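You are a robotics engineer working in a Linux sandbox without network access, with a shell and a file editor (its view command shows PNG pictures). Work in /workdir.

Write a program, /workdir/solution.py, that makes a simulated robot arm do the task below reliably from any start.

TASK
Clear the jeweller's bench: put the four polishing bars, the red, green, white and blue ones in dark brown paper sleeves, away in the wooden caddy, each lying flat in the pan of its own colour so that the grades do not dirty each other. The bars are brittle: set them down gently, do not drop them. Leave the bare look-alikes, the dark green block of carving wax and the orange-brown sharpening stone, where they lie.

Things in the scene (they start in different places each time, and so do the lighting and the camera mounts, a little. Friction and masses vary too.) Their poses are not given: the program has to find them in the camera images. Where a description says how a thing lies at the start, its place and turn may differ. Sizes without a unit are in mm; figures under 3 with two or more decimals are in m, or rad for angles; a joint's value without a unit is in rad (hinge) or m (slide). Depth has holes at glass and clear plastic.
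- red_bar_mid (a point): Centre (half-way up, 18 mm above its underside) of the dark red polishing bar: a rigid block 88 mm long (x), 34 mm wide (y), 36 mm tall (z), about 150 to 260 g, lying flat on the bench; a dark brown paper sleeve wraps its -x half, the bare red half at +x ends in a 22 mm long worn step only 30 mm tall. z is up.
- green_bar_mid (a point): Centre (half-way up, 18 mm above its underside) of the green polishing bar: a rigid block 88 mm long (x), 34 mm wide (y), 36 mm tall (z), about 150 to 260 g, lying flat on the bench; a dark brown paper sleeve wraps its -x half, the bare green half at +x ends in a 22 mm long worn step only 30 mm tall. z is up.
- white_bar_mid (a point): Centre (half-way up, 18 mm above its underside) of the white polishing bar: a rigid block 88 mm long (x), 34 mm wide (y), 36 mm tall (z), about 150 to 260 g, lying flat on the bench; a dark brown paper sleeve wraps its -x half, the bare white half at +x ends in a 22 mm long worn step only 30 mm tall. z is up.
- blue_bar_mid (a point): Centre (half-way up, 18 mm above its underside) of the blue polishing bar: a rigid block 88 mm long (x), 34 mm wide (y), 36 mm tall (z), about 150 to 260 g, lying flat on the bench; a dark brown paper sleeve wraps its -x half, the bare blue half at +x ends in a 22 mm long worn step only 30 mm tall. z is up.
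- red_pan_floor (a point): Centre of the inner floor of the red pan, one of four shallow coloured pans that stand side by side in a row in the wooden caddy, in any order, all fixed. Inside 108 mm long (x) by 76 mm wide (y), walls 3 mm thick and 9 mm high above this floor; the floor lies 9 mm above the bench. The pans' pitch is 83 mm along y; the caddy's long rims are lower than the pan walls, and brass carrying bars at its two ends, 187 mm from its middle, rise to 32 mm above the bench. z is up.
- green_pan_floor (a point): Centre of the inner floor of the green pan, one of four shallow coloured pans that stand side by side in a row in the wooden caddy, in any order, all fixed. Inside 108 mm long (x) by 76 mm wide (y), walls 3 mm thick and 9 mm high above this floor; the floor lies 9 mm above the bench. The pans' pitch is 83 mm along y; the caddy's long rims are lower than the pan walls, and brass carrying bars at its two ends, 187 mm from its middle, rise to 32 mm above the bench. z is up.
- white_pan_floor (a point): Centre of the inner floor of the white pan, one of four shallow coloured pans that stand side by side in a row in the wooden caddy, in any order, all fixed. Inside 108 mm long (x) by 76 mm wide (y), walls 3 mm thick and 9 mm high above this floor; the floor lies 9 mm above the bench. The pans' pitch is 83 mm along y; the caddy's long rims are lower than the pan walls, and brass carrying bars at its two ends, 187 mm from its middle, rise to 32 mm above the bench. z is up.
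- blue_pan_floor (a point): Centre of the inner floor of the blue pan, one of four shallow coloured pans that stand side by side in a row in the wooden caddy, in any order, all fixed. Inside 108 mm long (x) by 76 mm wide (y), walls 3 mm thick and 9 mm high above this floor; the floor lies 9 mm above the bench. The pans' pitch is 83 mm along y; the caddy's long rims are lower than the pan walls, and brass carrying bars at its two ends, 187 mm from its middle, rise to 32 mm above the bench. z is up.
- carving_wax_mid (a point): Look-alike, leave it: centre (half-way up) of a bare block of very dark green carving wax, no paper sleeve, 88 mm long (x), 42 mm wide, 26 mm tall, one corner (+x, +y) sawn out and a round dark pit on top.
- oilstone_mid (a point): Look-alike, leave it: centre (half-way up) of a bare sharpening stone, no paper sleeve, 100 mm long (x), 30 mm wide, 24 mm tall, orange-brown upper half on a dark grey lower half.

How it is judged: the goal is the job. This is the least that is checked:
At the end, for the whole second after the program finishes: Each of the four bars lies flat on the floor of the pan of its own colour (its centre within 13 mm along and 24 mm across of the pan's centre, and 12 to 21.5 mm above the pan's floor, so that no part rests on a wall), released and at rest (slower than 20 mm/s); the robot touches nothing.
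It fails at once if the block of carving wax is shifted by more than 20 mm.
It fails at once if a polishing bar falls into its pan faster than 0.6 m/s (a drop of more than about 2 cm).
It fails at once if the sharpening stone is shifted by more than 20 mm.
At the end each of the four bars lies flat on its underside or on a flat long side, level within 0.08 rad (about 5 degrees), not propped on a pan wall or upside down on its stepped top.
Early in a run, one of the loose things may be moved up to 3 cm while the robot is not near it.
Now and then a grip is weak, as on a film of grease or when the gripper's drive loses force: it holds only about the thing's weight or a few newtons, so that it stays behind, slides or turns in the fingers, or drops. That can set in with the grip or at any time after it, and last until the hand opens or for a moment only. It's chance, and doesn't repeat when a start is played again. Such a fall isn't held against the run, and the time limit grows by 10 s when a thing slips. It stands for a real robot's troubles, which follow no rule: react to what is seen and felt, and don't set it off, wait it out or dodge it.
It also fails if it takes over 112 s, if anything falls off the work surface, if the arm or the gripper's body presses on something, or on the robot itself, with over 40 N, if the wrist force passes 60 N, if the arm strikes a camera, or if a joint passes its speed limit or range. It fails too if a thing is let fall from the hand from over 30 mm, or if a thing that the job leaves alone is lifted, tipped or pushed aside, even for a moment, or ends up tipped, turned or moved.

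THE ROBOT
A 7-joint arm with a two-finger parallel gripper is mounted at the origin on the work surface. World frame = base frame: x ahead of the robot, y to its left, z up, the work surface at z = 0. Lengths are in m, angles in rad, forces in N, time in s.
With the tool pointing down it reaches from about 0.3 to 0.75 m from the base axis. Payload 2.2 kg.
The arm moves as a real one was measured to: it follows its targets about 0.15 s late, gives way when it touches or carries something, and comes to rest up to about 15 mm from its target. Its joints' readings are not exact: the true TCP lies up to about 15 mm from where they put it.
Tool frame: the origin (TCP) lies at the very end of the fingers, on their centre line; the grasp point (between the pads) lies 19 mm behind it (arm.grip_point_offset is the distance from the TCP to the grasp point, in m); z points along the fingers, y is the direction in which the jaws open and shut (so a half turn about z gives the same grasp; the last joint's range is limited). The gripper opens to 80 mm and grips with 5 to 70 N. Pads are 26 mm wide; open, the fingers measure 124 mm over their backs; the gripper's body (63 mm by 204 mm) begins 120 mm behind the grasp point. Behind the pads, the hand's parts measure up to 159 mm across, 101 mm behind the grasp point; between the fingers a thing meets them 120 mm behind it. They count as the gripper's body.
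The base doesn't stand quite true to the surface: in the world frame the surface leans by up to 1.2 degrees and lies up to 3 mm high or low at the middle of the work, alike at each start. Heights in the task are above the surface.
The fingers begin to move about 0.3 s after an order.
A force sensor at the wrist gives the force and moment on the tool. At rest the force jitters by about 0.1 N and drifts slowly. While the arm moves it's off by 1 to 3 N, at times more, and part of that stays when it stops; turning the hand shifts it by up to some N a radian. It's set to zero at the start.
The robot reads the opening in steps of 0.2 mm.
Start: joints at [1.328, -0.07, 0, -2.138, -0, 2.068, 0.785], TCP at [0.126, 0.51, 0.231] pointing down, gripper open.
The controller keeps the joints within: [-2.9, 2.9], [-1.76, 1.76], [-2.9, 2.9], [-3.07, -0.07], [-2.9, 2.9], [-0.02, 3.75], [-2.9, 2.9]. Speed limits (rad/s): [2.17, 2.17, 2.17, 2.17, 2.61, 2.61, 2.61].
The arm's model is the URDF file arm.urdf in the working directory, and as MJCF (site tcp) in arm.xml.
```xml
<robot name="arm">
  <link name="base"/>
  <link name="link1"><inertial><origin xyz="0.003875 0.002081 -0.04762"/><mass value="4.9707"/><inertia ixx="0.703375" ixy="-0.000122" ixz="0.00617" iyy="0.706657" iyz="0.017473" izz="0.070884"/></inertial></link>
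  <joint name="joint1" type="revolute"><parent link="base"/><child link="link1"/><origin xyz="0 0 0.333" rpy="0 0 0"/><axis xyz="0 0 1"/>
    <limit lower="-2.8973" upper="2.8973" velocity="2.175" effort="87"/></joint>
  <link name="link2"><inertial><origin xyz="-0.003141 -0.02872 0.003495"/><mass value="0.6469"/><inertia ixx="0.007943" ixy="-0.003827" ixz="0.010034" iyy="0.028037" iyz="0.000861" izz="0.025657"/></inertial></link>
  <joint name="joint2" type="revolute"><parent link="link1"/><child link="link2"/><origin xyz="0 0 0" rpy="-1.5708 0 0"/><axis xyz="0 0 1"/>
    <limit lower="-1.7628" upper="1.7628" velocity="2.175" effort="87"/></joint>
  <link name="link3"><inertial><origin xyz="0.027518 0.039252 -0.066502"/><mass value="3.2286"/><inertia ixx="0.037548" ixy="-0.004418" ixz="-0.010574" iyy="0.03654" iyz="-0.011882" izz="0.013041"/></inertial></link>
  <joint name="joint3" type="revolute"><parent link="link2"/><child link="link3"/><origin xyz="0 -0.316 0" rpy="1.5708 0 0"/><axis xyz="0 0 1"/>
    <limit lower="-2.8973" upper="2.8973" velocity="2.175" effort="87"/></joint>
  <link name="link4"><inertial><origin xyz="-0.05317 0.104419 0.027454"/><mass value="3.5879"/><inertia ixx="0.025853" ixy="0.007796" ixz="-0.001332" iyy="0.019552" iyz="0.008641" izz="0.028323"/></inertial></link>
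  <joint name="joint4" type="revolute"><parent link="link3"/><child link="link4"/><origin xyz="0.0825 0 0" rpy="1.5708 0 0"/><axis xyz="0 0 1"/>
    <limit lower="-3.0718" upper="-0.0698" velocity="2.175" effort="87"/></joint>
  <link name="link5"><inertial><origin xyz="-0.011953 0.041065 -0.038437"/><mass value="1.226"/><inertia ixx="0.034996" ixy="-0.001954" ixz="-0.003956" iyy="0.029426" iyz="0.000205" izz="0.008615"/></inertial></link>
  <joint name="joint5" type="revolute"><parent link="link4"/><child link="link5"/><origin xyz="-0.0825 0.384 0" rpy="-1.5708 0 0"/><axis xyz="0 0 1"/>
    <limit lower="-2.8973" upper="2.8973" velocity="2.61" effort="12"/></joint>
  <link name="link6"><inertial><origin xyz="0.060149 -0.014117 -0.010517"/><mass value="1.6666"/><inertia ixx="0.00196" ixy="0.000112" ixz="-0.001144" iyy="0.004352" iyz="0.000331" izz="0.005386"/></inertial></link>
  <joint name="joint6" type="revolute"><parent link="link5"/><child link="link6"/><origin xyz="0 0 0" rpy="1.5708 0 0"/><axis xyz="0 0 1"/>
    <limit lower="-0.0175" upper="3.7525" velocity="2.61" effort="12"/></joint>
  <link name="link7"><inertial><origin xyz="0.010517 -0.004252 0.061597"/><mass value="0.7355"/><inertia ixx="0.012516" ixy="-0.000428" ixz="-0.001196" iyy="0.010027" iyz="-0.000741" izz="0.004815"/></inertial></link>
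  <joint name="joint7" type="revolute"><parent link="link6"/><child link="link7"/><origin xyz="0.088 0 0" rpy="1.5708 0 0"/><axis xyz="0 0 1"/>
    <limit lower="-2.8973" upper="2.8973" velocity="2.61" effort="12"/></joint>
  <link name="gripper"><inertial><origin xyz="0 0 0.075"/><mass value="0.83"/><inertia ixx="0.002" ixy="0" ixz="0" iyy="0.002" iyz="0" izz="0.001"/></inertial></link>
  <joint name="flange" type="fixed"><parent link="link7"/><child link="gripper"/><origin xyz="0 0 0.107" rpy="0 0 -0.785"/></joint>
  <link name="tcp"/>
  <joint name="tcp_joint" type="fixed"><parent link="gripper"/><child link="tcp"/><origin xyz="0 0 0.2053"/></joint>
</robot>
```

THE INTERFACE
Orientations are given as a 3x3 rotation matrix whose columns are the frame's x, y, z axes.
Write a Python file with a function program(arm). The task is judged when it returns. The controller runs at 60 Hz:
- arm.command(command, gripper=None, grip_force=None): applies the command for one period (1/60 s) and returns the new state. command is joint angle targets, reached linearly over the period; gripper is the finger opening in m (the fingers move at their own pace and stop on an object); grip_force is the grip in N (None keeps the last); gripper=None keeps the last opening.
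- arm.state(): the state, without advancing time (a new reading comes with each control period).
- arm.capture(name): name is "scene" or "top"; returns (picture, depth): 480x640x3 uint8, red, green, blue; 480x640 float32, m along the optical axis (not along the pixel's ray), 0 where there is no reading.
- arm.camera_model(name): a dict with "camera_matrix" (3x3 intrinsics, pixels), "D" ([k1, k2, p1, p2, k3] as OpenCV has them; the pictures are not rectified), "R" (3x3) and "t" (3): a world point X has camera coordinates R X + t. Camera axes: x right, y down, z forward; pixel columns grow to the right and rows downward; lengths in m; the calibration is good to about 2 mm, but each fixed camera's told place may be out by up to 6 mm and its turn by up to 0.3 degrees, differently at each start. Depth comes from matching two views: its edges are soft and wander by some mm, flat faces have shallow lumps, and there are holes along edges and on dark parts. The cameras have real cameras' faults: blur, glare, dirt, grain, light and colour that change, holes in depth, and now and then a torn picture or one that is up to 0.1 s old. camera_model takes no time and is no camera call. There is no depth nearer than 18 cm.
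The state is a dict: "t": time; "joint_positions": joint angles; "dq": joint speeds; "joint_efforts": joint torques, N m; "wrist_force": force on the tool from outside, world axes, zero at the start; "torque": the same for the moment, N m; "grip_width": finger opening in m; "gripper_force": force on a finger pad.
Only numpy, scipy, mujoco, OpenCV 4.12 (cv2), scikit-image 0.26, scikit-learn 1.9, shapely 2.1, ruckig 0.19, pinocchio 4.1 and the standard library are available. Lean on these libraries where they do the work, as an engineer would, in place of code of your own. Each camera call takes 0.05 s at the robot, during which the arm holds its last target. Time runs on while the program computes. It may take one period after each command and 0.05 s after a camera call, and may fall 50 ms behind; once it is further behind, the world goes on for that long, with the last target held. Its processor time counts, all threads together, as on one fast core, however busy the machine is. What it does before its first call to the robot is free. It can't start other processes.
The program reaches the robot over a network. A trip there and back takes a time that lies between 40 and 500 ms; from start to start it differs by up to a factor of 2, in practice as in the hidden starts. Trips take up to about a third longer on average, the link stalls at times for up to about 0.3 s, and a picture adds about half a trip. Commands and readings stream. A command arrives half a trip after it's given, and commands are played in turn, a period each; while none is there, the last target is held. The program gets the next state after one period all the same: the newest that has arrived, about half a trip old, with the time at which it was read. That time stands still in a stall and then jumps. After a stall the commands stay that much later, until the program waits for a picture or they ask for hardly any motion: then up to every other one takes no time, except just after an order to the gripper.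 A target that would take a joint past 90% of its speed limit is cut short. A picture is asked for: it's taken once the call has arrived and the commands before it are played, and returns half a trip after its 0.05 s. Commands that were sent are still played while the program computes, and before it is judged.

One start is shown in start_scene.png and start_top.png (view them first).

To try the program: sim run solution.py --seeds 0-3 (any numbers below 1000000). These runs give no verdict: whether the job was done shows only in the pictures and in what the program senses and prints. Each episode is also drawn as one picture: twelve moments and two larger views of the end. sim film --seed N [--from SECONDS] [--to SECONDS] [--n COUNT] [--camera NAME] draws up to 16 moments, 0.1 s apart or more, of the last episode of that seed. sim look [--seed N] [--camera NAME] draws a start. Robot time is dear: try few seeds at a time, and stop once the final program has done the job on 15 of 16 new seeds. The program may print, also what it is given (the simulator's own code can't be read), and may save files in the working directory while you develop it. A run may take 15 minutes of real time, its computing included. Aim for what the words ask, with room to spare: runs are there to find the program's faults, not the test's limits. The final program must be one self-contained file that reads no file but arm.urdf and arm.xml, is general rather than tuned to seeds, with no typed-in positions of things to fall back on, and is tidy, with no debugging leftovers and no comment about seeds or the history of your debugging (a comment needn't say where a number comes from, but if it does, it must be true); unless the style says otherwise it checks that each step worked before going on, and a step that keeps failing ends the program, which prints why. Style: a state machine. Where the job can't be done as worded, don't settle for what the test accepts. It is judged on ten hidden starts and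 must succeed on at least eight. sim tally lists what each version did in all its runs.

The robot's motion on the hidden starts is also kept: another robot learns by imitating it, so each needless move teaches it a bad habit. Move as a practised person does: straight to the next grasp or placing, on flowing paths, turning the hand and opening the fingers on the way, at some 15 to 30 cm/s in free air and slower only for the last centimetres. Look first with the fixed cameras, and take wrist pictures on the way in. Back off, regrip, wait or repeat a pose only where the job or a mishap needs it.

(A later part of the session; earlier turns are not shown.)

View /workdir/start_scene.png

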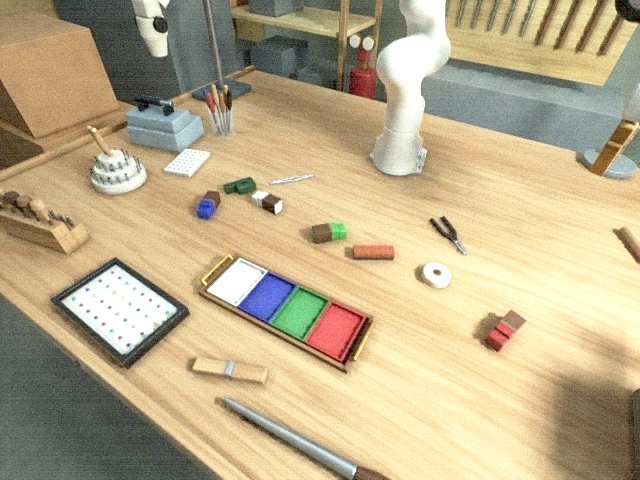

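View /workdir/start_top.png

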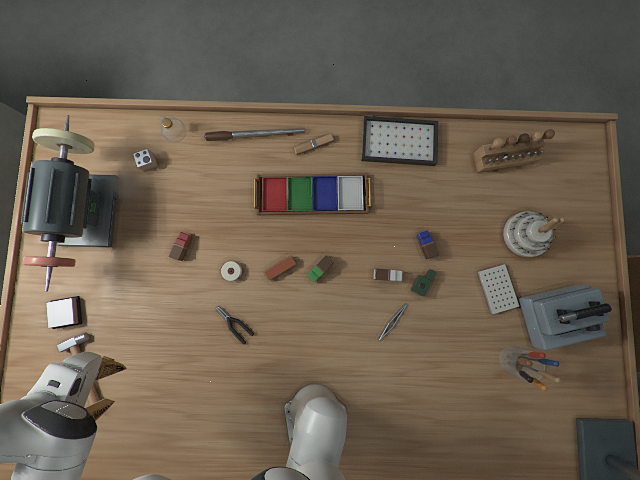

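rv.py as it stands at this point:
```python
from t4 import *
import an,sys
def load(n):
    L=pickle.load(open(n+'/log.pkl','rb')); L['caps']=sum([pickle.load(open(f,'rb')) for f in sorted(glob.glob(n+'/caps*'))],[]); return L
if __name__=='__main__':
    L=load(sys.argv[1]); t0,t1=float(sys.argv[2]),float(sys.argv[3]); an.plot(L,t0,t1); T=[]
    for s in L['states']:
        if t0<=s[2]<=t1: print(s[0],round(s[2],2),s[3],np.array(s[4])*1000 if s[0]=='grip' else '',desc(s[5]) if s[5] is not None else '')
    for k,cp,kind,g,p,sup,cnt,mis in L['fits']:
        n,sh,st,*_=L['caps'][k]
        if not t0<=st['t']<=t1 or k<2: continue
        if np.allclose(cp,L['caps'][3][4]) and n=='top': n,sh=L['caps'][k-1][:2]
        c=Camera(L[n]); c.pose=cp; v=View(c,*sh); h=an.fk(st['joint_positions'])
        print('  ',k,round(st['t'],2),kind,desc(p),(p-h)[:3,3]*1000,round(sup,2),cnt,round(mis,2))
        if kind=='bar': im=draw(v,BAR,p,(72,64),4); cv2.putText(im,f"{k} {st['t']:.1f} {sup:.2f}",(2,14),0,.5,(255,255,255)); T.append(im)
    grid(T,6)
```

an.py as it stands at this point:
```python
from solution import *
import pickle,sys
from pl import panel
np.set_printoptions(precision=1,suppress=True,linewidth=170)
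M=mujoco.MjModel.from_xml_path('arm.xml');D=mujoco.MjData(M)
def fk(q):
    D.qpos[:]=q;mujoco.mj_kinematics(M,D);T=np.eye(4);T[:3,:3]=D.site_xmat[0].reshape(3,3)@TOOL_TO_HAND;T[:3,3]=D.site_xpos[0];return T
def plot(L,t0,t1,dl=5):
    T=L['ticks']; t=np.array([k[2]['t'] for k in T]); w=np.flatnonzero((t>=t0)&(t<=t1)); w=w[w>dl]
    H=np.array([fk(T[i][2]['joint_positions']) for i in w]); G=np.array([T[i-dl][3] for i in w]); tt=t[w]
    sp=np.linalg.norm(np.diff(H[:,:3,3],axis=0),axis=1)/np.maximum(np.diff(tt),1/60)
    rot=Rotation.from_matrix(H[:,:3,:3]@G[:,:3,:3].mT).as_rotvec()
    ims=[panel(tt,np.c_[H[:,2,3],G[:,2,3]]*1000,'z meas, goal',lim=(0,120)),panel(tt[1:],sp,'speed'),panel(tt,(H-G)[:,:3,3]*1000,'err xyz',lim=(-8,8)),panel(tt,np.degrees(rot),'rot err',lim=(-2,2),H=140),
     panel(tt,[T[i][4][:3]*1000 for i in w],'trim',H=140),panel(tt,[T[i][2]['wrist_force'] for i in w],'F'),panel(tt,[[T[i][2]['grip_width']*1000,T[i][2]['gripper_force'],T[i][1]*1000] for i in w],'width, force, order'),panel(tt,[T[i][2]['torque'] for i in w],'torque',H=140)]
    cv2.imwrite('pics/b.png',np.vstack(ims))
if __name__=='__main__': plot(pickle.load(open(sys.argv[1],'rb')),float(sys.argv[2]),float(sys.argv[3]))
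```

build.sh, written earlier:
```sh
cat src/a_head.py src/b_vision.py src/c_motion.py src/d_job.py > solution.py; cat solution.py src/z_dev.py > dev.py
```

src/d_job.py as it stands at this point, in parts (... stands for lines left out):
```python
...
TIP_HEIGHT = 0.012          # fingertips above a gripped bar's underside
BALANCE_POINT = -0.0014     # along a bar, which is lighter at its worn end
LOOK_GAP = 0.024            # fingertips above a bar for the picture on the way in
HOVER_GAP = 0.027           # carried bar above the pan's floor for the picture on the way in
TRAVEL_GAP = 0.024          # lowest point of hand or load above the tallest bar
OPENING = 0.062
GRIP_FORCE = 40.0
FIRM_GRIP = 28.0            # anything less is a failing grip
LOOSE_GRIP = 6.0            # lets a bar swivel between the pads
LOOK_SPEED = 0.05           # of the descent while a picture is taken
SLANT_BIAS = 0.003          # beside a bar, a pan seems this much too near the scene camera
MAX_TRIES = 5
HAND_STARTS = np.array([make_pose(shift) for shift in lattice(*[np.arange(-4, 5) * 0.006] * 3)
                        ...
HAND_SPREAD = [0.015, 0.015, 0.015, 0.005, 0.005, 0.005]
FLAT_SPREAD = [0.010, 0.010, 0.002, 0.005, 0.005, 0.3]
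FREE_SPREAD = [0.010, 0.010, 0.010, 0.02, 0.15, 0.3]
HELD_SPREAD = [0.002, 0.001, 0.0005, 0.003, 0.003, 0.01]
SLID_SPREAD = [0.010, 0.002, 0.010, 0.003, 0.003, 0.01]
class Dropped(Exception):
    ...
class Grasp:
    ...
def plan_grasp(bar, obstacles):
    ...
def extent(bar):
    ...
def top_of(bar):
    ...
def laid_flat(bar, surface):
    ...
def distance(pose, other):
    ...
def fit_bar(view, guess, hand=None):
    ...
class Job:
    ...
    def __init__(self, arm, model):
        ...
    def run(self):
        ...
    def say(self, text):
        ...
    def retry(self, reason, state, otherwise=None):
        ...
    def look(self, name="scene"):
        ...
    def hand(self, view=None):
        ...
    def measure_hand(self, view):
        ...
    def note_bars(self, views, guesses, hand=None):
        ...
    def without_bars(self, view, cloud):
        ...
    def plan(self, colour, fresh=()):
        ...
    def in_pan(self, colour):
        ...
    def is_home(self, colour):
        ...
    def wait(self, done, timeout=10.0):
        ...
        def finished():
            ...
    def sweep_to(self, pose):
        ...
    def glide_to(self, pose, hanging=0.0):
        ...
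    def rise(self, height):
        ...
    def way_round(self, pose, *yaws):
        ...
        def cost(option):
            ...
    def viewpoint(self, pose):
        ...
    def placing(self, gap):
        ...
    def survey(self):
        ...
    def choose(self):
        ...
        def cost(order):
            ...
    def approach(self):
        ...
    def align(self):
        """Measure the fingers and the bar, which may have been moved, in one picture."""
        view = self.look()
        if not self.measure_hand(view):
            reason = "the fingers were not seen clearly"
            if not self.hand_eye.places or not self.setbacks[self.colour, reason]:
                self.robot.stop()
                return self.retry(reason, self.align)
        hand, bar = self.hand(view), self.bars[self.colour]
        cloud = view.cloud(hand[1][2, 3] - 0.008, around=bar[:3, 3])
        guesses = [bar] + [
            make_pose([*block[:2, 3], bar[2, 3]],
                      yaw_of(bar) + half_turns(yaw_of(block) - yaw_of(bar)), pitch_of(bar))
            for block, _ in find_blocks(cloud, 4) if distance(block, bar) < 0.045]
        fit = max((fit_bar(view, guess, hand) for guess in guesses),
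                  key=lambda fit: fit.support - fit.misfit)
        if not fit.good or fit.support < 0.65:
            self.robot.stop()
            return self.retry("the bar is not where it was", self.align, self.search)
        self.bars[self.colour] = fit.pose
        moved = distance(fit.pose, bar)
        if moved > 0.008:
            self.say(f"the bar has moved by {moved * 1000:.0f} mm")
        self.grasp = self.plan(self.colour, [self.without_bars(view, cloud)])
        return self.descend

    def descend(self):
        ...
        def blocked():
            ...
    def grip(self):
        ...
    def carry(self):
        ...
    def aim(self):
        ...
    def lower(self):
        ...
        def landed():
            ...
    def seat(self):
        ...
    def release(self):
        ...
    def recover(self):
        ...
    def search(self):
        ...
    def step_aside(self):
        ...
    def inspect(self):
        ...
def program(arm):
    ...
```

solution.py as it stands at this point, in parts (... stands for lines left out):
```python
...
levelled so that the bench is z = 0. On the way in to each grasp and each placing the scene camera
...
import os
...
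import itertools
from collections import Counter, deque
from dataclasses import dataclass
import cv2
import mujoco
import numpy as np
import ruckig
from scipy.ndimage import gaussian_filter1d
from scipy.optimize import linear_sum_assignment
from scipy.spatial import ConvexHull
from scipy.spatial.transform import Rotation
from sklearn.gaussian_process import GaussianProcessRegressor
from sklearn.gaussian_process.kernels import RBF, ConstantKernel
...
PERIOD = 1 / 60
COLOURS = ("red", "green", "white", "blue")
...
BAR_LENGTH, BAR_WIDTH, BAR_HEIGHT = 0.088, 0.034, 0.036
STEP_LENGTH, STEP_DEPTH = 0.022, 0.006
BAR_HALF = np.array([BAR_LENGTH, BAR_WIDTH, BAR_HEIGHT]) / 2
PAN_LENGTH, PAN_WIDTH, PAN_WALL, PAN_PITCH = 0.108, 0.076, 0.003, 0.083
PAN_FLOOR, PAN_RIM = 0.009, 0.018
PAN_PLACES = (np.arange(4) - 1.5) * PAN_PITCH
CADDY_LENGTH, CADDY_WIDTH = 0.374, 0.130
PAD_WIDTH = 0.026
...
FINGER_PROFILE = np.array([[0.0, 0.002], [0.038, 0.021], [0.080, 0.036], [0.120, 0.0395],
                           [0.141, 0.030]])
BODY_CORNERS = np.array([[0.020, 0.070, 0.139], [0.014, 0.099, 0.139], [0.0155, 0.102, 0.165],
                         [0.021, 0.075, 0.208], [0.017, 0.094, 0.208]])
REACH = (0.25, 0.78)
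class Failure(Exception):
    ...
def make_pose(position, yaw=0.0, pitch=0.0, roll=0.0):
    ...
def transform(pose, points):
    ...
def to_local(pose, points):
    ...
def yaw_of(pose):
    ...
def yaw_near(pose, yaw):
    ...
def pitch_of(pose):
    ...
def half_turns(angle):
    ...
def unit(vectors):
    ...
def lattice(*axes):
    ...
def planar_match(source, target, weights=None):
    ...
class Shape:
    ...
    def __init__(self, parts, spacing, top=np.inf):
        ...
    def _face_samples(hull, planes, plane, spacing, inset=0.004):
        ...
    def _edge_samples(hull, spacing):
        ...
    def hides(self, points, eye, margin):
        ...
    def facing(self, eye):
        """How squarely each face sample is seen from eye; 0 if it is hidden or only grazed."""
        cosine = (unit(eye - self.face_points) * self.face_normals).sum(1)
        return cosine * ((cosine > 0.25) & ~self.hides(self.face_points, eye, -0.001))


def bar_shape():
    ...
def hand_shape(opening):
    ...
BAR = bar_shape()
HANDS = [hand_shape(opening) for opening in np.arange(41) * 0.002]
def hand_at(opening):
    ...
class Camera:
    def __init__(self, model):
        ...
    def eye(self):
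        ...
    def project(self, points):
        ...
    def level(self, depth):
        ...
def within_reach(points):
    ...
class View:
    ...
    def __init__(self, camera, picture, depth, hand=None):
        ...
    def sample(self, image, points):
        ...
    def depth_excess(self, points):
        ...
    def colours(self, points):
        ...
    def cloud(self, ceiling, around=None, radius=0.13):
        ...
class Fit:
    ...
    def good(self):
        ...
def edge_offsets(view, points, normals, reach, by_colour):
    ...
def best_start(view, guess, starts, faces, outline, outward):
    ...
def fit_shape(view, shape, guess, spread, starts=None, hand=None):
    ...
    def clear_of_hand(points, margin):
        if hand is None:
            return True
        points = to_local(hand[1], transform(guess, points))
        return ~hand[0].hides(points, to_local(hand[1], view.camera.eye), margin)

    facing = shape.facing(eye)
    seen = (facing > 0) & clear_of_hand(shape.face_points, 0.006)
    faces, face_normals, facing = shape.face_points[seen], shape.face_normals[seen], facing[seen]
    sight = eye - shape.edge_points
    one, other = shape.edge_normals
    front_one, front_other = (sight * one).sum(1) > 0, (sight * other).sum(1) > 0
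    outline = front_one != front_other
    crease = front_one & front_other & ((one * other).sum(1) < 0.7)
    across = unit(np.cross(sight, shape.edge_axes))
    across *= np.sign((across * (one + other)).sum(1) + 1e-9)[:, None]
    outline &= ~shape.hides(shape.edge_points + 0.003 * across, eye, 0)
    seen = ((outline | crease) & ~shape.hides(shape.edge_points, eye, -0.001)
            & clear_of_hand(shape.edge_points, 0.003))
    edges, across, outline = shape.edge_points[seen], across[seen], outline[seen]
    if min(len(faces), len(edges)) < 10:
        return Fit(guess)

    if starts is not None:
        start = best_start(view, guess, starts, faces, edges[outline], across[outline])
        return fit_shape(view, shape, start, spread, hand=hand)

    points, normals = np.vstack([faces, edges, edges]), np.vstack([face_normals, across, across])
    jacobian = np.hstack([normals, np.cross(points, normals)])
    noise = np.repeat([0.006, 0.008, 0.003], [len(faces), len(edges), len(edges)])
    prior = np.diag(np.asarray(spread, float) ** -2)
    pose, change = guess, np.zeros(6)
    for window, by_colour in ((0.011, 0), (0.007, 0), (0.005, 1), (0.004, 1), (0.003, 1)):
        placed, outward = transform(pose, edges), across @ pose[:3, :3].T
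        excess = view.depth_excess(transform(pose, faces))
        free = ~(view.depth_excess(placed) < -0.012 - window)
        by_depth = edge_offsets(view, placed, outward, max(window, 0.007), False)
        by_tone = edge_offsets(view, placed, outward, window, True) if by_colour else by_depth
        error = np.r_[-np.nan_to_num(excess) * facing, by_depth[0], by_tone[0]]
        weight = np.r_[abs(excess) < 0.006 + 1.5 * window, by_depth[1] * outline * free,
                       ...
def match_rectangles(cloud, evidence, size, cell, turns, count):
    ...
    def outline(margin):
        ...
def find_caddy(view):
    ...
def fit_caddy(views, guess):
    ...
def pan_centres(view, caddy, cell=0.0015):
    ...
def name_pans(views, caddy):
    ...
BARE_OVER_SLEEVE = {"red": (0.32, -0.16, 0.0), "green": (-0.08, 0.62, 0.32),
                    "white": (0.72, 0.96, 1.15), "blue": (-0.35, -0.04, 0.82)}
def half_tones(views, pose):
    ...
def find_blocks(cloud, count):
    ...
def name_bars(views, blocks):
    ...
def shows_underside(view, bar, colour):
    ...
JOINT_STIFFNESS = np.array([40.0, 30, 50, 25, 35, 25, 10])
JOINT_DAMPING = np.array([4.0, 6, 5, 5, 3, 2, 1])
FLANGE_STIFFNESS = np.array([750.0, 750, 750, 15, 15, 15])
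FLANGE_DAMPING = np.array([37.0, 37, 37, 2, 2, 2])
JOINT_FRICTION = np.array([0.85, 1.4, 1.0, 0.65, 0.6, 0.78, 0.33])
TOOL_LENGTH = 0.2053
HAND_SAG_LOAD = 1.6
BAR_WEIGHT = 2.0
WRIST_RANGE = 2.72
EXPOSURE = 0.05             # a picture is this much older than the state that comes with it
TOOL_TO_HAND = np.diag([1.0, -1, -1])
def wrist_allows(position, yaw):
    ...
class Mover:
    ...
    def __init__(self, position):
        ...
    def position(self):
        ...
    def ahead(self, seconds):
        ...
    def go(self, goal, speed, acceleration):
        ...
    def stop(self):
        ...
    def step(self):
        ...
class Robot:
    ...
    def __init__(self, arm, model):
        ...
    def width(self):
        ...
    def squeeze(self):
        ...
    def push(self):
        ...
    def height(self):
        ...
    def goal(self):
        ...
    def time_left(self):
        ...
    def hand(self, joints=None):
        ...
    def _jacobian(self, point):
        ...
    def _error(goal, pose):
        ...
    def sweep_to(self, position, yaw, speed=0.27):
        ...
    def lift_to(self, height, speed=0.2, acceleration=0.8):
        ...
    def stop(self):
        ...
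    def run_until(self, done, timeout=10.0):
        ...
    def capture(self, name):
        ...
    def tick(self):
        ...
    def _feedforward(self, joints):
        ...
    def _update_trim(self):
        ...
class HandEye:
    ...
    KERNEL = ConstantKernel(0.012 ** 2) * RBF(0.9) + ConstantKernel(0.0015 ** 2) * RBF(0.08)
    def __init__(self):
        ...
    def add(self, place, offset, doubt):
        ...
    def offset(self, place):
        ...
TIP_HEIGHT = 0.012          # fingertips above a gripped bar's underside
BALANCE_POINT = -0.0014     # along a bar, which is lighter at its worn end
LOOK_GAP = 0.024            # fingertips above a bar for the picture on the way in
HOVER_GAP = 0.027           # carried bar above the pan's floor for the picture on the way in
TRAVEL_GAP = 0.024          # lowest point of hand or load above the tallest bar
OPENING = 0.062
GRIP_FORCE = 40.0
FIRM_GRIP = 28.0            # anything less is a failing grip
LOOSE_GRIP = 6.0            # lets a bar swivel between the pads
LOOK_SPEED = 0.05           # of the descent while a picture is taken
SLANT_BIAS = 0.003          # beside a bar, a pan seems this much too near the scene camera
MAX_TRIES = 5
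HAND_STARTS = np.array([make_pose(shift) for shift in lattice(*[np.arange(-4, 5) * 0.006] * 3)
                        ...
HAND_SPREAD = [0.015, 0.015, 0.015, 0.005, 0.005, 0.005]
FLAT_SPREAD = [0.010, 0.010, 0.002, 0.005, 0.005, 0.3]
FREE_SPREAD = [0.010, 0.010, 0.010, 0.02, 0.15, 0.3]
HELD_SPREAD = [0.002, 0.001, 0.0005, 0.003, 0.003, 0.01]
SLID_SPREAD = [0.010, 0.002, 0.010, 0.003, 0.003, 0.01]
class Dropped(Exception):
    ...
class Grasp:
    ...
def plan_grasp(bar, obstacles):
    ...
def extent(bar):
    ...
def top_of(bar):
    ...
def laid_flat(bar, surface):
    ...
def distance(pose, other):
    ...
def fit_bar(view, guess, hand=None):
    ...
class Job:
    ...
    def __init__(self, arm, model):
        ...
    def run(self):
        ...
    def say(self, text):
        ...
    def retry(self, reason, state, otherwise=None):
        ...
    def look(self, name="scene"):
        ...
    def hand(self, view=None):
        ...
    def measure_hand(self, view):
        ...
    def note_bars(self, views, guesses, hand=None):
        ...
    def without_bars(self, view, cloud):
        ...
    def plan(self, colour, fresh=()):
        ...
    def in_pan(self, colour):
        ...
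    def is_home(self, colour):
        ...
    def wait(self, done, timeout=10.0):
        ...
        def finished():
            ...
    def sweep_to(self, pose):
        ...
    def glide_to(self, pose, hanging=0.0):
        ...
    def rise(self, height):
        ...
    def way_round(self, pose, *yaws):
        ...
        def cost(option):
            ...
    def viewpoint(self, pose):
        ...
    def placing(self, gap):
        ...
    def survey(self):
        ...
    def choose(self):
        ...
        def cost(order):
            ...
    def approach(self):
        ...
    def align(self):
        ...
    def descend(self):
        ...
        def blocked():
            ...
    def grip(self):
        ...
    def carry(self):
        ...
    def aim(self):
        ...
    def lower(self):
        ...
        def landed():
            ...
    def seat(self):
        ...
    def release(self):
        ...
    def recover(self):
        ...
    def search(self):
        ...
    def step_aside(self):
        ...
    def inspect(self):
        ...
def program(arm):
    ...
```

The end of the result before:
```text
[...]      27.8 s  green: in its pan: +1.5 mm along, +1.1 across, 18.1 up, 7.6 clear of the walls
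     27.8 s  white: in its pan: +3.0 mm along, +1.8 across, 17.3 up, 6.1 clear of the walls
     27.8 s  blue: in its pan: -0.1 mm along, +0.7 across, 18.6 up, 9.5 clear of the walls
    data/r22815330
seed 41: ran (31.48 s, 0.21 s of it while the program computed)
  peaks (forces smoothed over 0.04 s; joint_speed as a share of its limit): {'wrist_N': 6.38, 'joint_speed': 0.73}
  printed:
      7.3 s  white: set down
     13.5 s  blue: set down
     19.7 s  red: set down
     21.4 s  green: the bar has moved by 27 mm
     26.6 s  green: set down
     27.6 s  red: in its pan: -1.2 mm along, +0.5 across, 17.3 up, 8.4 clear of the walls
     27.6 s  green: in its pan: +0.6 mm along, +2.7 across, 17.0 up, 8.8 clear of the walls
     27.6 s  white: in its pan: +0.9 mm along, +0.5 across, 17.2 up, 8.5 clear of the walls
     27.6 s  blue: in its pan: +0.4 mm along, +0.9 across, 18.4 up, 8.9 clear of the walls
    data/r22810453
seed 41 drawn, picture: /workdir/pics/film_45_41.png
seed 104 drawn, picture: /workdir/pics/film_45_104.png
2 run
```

```bash
cd /workdir && python rv.py data/r22810453 20 24; python rv.py data/r22815330 7 11;  sim film --seed 104 --from 7.7 --to 10.0 --n 8
```

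View /workdir/pics/b.png

```text
align 21.29 green  
descend 21.41 green  
grip 22.49 green [62. 14.] 
carry 22.79 green  [-0.2  0.3  7.2  0.  -0.1  0. ]
   11 21.41 31 [618.1 294.7  80.6 -59.7   0.2  -0.3] [-6.9  0.9  0.2] 0.85 101 0.16
   11 21.41 bar [636.9 290.1  17.7 -74.3   0.   -0. ] [ 12.   -3.7 -62.7] 0.35 71 0.23
   11 21.41 bar [645.9 291.7  17.5 -73.3   0.   -0. ] [ 21.   -2.1 -62.9] 0.97 105 0.1
align 8.53 white  
descend 8.65 white  
grip 9.73 white [62.   9.3] 
carry 10.02 white  [ 0.  -0.5  4.3  0.  -0.2  0. ]
   5 8.65 31 [620.  346.9  82.   59.4  -0.1   0.3] [-4.9  1.4  2.6] 0.85 121 0.13
   5 8.65 bar [619.2 342.2  18.4  69.8  -0.    0. ] [ -5.7  -3.3 -61.1] 0.69 84 0.2
   5 8.65 bar [613.1 322.8  17.5  72.7  -0.   -0. ] [-11.8 -22.7 -62. ] 0.99 71 0.15
picture: /workdir/pics/part_1_104.png
```

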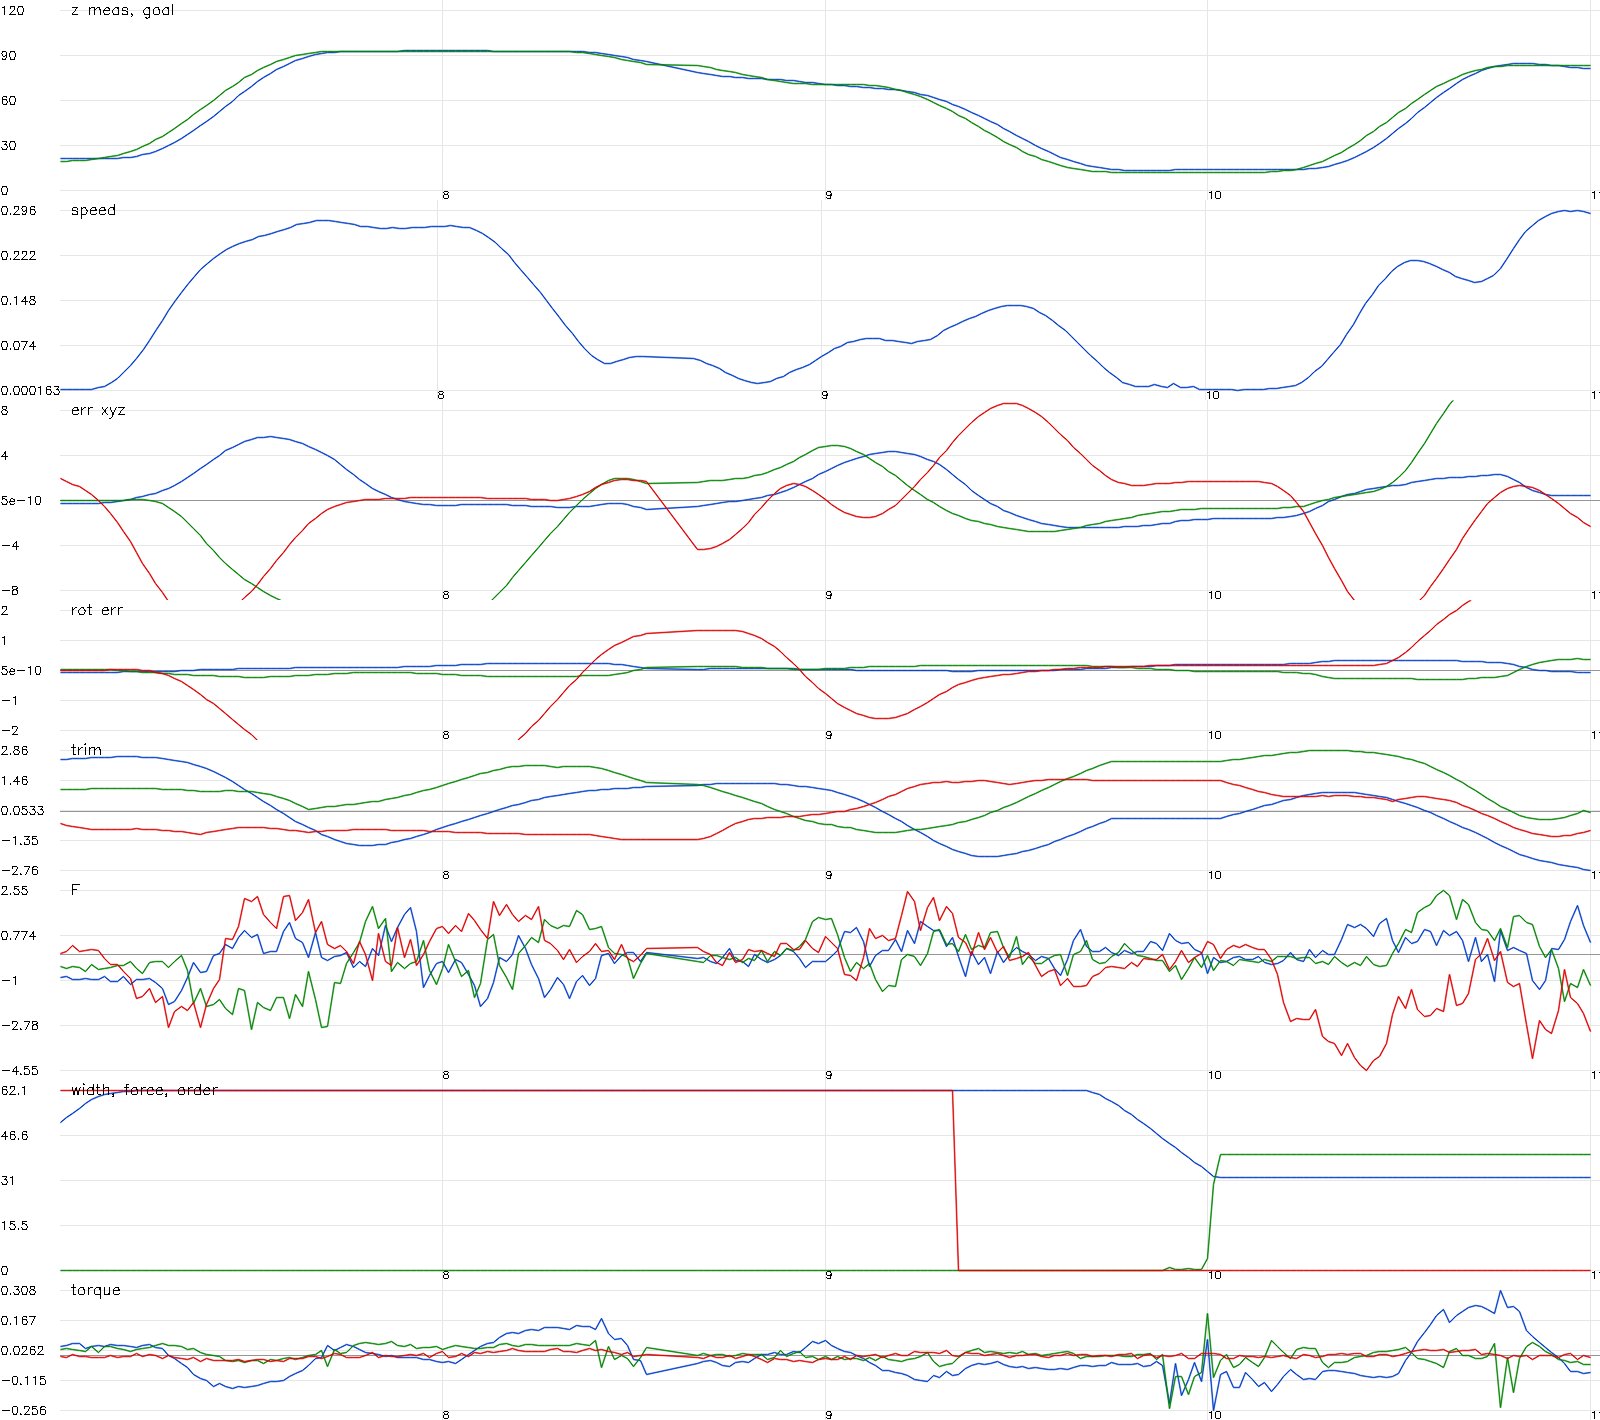

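```bash
cd /workdir && python - <<'E'
import pickle,glob,os,numpy as np
np.set_printoptions(linewidth=200,suppress=True,precision=2)
best=[];wrong=[]
for d in sorted(glob.glob('data/r*'),key=os.path.getmtime)[-20:]:
    if not os.path.exists(d+'/log.pkl'): continue
    L=pickle.load(open(d+'/log.pkl','rb')); G={}; H={}
    for f in L['fits']:
        if len(f)<8: continue
        if f[2]=='bar': G.setdefault(f[0],[]).append(f)
        else: H[f[0]]=f
    for k,fs in G.items():
        if k in H and H[k][2]>20 and H[k][4][2,3]>.04:
            b=max(fs,key=lambda f:f[5]-f[7]); best.append((b[5],b[6],b[7]))
            wrong+=[(f[5],f[7],np.linalg.norm((f[4]-b[4])[:2,3])*1000) for f in fs if np.linalg.norm((f[4]-b[4])[:2,3])>.006]
best=np.array(best); print(len(best)); print(best[best[:,0].argsort()][:10]); print(np.array(sorted(wrong))[::-1][:12])
E
```

```text
98
[[  0.88  88.     0.21]
 [  0.88  89.     0.17]
 [  0.88  99.     0.21]
 [  0.89  89.     0.15]
 [  0.89 107.     0.16]
 [  0.89 108.     0.17]
 [  0.89  76.     0.12]
 [  0.9  127.     0.18]
 [  0.9  118.     0.19]
 [  0.9  102.     0.18]]
[[  0.99   0.12  11.34]
 [  0.98   0.16 372.02]
 [  0.98   0.16 365.22]
 [  0.96   0.16 193.32]
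 [  0.95   0.16 363.83]
 [  0.95   0.18 418.29]
 [  0.95   0.09 314.54]
 [  0.95   0.15 103.42]
 [  0.92   0.34  41.03]
 [  0.92   0.15 438.71]
 [  0.9    0.18 199.42]
 [  0.88   0.22   6.8 ]]
```

```bash
cd /workdir && sed -i 's/fit.support < 0.65:/fit.support < 0.75:/' src/d_job.py && sh build.sh && python - <<'E'
import pickle,glob,os,numpy as np
np.set_printoptions(linewidth=200,suppress=True,precision=3)
for d in sorted(glob.glob('data/r*'),key=os.path.getmtime)[-20:]:
    if not os.path.exists(d+'/log.pkl'): continue
    L=pickle.load(open(d+'/log.pkl','rb')); G={}; H={}
    for f in L['fits']:
        if len(f)<8: continue
        if f[2]=='bar': G.setdefault(f[0],[]).append(f)
        else: H[f[0]]=f
    for k,fs in G.items():
        if k in H and H[k][2]>20 and H[k][4][2,3]>.04:
            b=max(fs,key=lambda f:f[5]-f[7])
            if any(.005<np.linalg.norm((f[4]-b[4])[:2,3])<.05 and f[5]>.75 for f in fs):
                print(d,k); [print('   ',f[3][:3,3],f[4][:3,3],round(np.arctan2(f[4][1,0],f[4][0,0]),2),np.array(f[5:]),f is b) for f in fs]
E
```

```text
data/r20591196 11
    [ 0.459 -0.375  0.018] [ 0.475 -0.367  0.019] -3.01 [  0.879 116.      0.223] False
    [ 0.48  -0.368  0.018] [ 0.481 -0.366  0.019] -3.04 [  0.898 127.      0.176] True
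data/r20944507 2
    [0.579 0.279 0.018] [0.595 0.283 0.018] 0.7 [  1.    106.      0.129] True
    [0.587 0.284 0.018] [0.595 0.283 0.018] 0.73 [  0.983 118.      0.13 ] False
    [0.559 0.264 0.018] [0.574 0.27  0.019] 0.63 [ 0.77  61.     0.311] False
data/r20997615 2
    [0.518 0.274 0.018] [0.518 0.274 0.017] -0.29 [ 0.987 79.     0.117] False
    [0.515 0.271 0.018] [0.523 0.284 0.017] -0.29 [  0.99  102.      0.114] True
    [0.483 0.287 0.018] [0.493 0.282 0.018] -0.33 [ 0.701 67.     0.209] False
data/r21459525 6
    [ 0.457 -0.3    0.018] [ 0.461 -0.3    0.017] 3.08 [  0.78  109.      0.167] False
    [ 0.477 -0.301  0.018] [ 0.478 -0.301  0.016] 3.08 [  0.935 124.      0.123] True
data/r21634116 2
    [0.537 0.341 0.018] [0.56  0.339 0.018] 1.26 [ 0.364 77.     0.277] False
    [0.563 0.337 0.018] [0.565 0.338 0.018] 1.18 [  0.972 106.      0.119] True
    [0.535 0.317 0.018] [0.528 0.322 0.019] -0.33 [ 0.921 38.     0.343] False
data/r21643576 2
    [0.506 0.488 0.018] [0.505 0.487 0.018] -2.69 [  1.    122.      0.121] False
    [0.501 0.491 0.018] [0.505 0.487 0.018] -2.69 [  1.    116.      0.108] True
    [0.469 0.479 0.018] [0.481 0.477 0.019] -2.83 [ 0.769 52.     0.27 ] False
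data/r22048536 2
    [0.478 0.402 0.018] [0.471 0.397 0.018] 1.99 [  0.838 111.      0.149] False
    [0.473 0.382 0.018] [0.477 0.383 0.018] 1.98 [  0.99 102.     0.11] True
```

```bash
cd /workdir && python rv.py data/r20997615 0 4.5
```

View /workdir/pics/a.png

```text
survey 0.0 None  
choose 0.22 None  
approach 0.22 red  
align 2.67 red  
grip 2.79 red [62. 14.] 
   2 2.79 31 [514.3 279.1  71.1 -16.8   0.2  -0.2] [-3.2  5.4  0.7] 0.88 171 0.18
   2 2.79 bar [518.4 273.7  16.9 -16.3  -0.    0. ] [  0.9  -0.  -53.5] 0.99 79 0.12
   2 2.79 bar [522.9 284.1  16.9 -16.6  -0.    0. ] [  5.4  10.4 -53.5] 0.99 102 0.11
   2 2.79 bar [493.2 281.7  18.2 -18.6  -0.    0. ] [-24.3   8.  -52.2] 0.7 67 0.21
```

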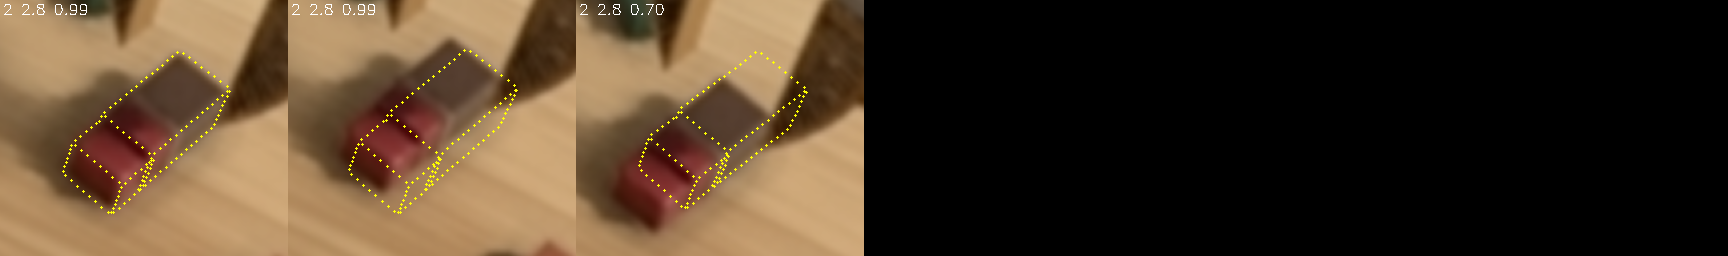

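```bash
cd /workdir && cat > graze.py <<'E'
import pickle,glob,os,sys,types,numpy as np
from multiprocessing import Pool
np.set_printoptions(linewidth=200,suppress=True,precision=1)
SRC=open('solution.py').read()
def mod(*subs):
    s=SRC
    for a,b in subs: assert a in s,a; s=s.replace(a,b)
    m=types.ModuleType('m'); sys.modules['m']=m; exec(s,m.__dict__); return m
W="weight = np.r_[abs(excess) < 0.006 + 1.5 * window,"
V={'cur':[], 't35':[('cosine > 0.25','cosine > 0.35')],'t45':[('cosine > 0.25','cosine > 0.45')],
   'ramp':[(W,"weight = np.r_[(abs(excess) < 0.006 + 1.5 * window) * np.clip((facing-.25)/.35,0,1)**2,")],
   'ramp1':[(W,"weight = np.r_[(abs(excess) < 0.006 + 1.5 * window) * np.clip((facing-.25)/.25,0,1),")]}
M={k:mod(*v) for k,v in V.items()}
def load(n):
    L=pickle.load(open(n+'/log.pkl','rb')); L['caps']=sum([pickle.load(open(f,'rb')) for f in sorted(glob.glob(n+'/caps*'))],[]); return L
def work(d):
    L=load(d); m=M['cur']; G={}; H={}; out=[]; hands=[]; rng=np.random.default_rng(0)
    for f in L['fits']:
        if len(f)<8: return [],[]
        if f[2]=='bar': G.setdefault(f[0],[]).append(f)
        else: H[f[0]]=f
    c=m.Camera(L['scene']); sp=[s for s in L['states']]
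    al={s[1] for s in sp if s[0]=='align'}
    for k,h in H.items():
        if L['caps'][k][0]!='scene' or h[5]<.5: continue
        c.pose=h[1]; v=m.View(c,*L['caps'][k][1])
        f=m.HANDS[h[2]].facing(m.to_local(h[4],c.eye)); g=((f>0)&(f<.42)).sum()
        P=[[x.fit_shape(v,x.HANDS[h[2]],h[4]@m.make_pose(e),m.HAND_SPREAD).pose[:3,3] for e in rng.normal(0,.002,(3,3))] for x in M.values()]
        hands.append((d,k,g,(f>0).sum(),h[4],np.array(P)))
        if L['caps'][k][3] in al and k in G:
            b=max(G[k],key=lambda f:f[5]-f[7])
            if b[4][2,3]>.022 or b[5]<.75: continue
            f=m.BAR.facing(m.to_local(b[4],c.eye)); g=((f>0)&(f<.42)).sum()
            E=[b[4]@m.make_pose([*rng.normal(0,.004,2),0],rng.normal(0,.04)) for _ in range(8)]
            P=[[m.to_local(b[4],x.fit_bar(v,e,(x.HANDS[h[2]],h[4])).pose[:3,3])[:2] for e in E] for x in M.values()]
            out.append((d,k,g,np.array(P)*1000))
    return out,hands
if __name__=='__main__':
    D=[d for d in sorted(glob.glob('data/r*'),key=os.path.getmtime)[-24:] if os.path.exists(d+'/log.pkl')]
    R=Pool(4).map(work,D); B=sum([r[0] for r in R],[]); Hh=sum([r[1] for r in R],[]); pickle.dump((B,Hh),open('graze.pkl','wb'))
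    print(list(V),len(B),len(Hh))
    for name,sel in (('graze',lambda g:g>5),('rest',lambda g:g<=5)):
        S=[b for b in B if sel(b[2])]; ref=[np.median(b[3][2:4].reshape(-1,2),0) for b in S]
        e=np.array([np.linalg.norm(b[3]-r,axis=2) for b,r in zip(S,ref)])
        print('bar',name,len(S),'rms',np.sqrt((e**2).mean((0,2))),'>4mm%',(e>4).mean((0,2))*100,'max',e.max((0,2)))
        S=[h for h in Hh if sel(h[2]/4)]; e=np.array([np.linalg.norm(h[5]-np.median(h[5][2:4].reshape(-1,3),0),axis=2) for h in S])*1000
        print('hand',name,len(S),'rms',np.sqrt((e**2).mean((0,2))),'>3mm%',(e>3).mean((0,2))*100,'max',e.max((0,2)))
E
time python graze.py
```

```text
['cur', 't35', 't45', 'ramp', 'ramp1'] 100 306
bar graze 36 rms [2.3 2.6 2.4 2.3 2.2] >4mm% [7.3 7.3 6.9 5.6 6.9] max [13.1 20.  20.  18.4 13. ]
hand graze 200 rms [1.9 1.8 0.8 0.8 1.4] >3mm% [12.5 10.7  0.5  1.3  3.7] max [6.7 8.3 5.6 4.8 6. ]
bar rest 64 rms [2.1 2.1 2.1 2.  2.1] >4mm% [4.5 4.5 4.7 4.3 4.5] max [20.4 20.4 20.4 20.4 20.4]
hand rest 106 rms [0.7 0.7 0.7 0.6 0.6] >3mm% [0.9 0.9 1.3 0.9 0.3] max [4.4 5.1 5.2 5.2 5.2]

real	1m4.989s
user	3m8.900s
sys	0m5.362s
```

```bash
cd /workdir && cat > graze2.py <<'E'
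from graze import *
B,Hh=pickle.load(open('graze.pkl','rb')); m=M['cur']; import an
from sklearn.gaussian_process import GaussianProcessRegressor as GP
res=[];gz=[]
for d in sorted({h[0] for h in Hh}):
    L=load(d); S=[h for h in Hh if h[0]==d]; told=[]
    for h in S:
        st=L['caps'][h[1]][2]; b=L['ticks'][L['caps'][h[1]][3]-1][2]; w=.05/max(st['t']-b['t'],.05)
        told.append(an.fk((1-w)*st['joint_positions']+w*b['joint_positions'])[:3,3])
    told=np.array(told); r=[]
    for j in range(len(V)):
        off=np.array([h[5][j].mean(0) for h in S])-told
        K=.012**2*np.exp(-.5*((told[:,None,:2]-told[None,:,:2])**2).sum(2)/.81)+np.eye(len(S))*.0015**2; Ki=np.linalg.inv(K)
        r.append((Ki@off)/np.diag(Ki)[:,None])
    res.append(np.array(r)*1000); gz+=[h[2] for h in S]
res=np.concatenate(res,1); gz=np.array(gz); np.set_printoptions(precision=2)
for n,s in (('all',gz>=0),('graze',gz>20),('rest',gz<=20)): print(n,s.sum(),list(V)); print(np.sqrt((res[:,s]**2).mean(1)).T, np.percentile(np.linalg.norm(res[:,s,:2],axis=2),[50,95],axis=1))
for b in B:
    ref=np.median(b[3][2:4].reshape(-1,2),0); e=np.linalg.norm(b[3]-ref,axis=2)
    if (e>4).sum()>3: print(b[:3],ref,(e>4).sum(1),(b[3]-ref)[0][e[0].argmax()],(b[3]-ref)[3][e[3].argmax()])
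E
python graze2.py
```

```text
all 306 ['cur', 't35', 't45', 'ramp', 'ramp1']
[[0.97 1.07 1.18 1.02 0.97]
 [1.42 1.51 1.81 1.63 1.51]
 [1.38 1.4  1.75 1.46 1.39]] [[1.04 1.07 1.33 1.23 1.09]
 [3.49 3.73 4.27 3.66 3.77]]
graze 200 ['cur', 't35', 't45', 'ramp', 'ramp1']
[[0.79 0.82 1.11 0.93 0.82]
 [1.3  1.39 1.72 1.55 1.4 ]
 [1.25 1.27 1.64 1.36 1.27]] [[1.04 1.07 1.53 1.34 1.1 ]
 [2.89 2.87 3.66 3.4  2.75]]
rest 106 ['cur', 't35', 't45', 'ramp', 'ramp1']
[[1.25 1.42 1.31 1.17 1.21]
 [1.61 1.72 1.97 1.77 1.7 ]
 [1.59 1.62 1.94 1.65 1.58]] [[1.03 1.05 1.15 1.03 1.04]
 [4.31 4.93 4.81 4.34 4.33]]
('data/r20136597', 5, np.int64(20)) [0.93 0.2 ] [0 1 1 1 1] [2.77 0.16] [7.83 0.26]
('data/r20939873', 9, np.int64(0)) [-0.61 -5.45] [6 6 6 5 6] [-6.33 -2.79] [-6.49 -3.35]
('data/r20944507', 10, np.int64(54)) [ 1.71 -3.4 ] [3 3 3 1 3] [-10.3   -4.41] [-8.08 -3.57]
('data/r20944507', 18, np.int64(0)) [0.02 9.4 ] [4 4 4 4 4] [-3.82 -4.74] [-3.82 -4.74]
('data/r20997615', 2, np.int64(0)) [ -1.55 -10.99] [3 3 3 3 3] [-4.13 11.54] [-3.22 10.88]
('data/r20997615', 13, np.int64(54)) [-1.22 -2.75] [5 5 4 4 5] [10.16 -8.27] [ 9.09 -8.47]
('data/r20997615', 21, np.int64(20)) [-1.74 -7.22] [6 4 7 4 4] [-11.3   2.4] [-0.01 10.04]
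('data/r21459525', 9, np.int64(0)) [-1.34  0.46] [4 4 5 4 4] [-1.98 10.18] [-2.1  8.8]
('data/r21459525', 15, np.int64(0)) [ 0.7  -4.67] [3 3 3 3 3] [4.09 4.86] [3.87 5.86]
('data/r21478346', 10, np.int64(54)) [-7.47 -1.52] [1 1 1 1 1] [1.46 4.03] [2.69 4.26]
('data/r21478346', 16, np.int64(69)) [1.89 4.09] [6 6 3 4 6] [-11.89  -5.36] [-10.01  -3.78]
('data/r21641357', 5, np.int64(0)) [-0.02 -0.01] [1 1 1 1 1] [20.4  -0.21] [20.33 -0.18]
('data/r22061270', 5, np.int64(0)) [-0.38 -0.12] [1 1 1 1 1] [20.41 -0.61] [20.41 -0.61]
('data/r22815330', 5, np.int64(0)) [0.14 0.02] [1 1 1 1 1] [17.06 -1.94] [17.03 -2.1 ]
```

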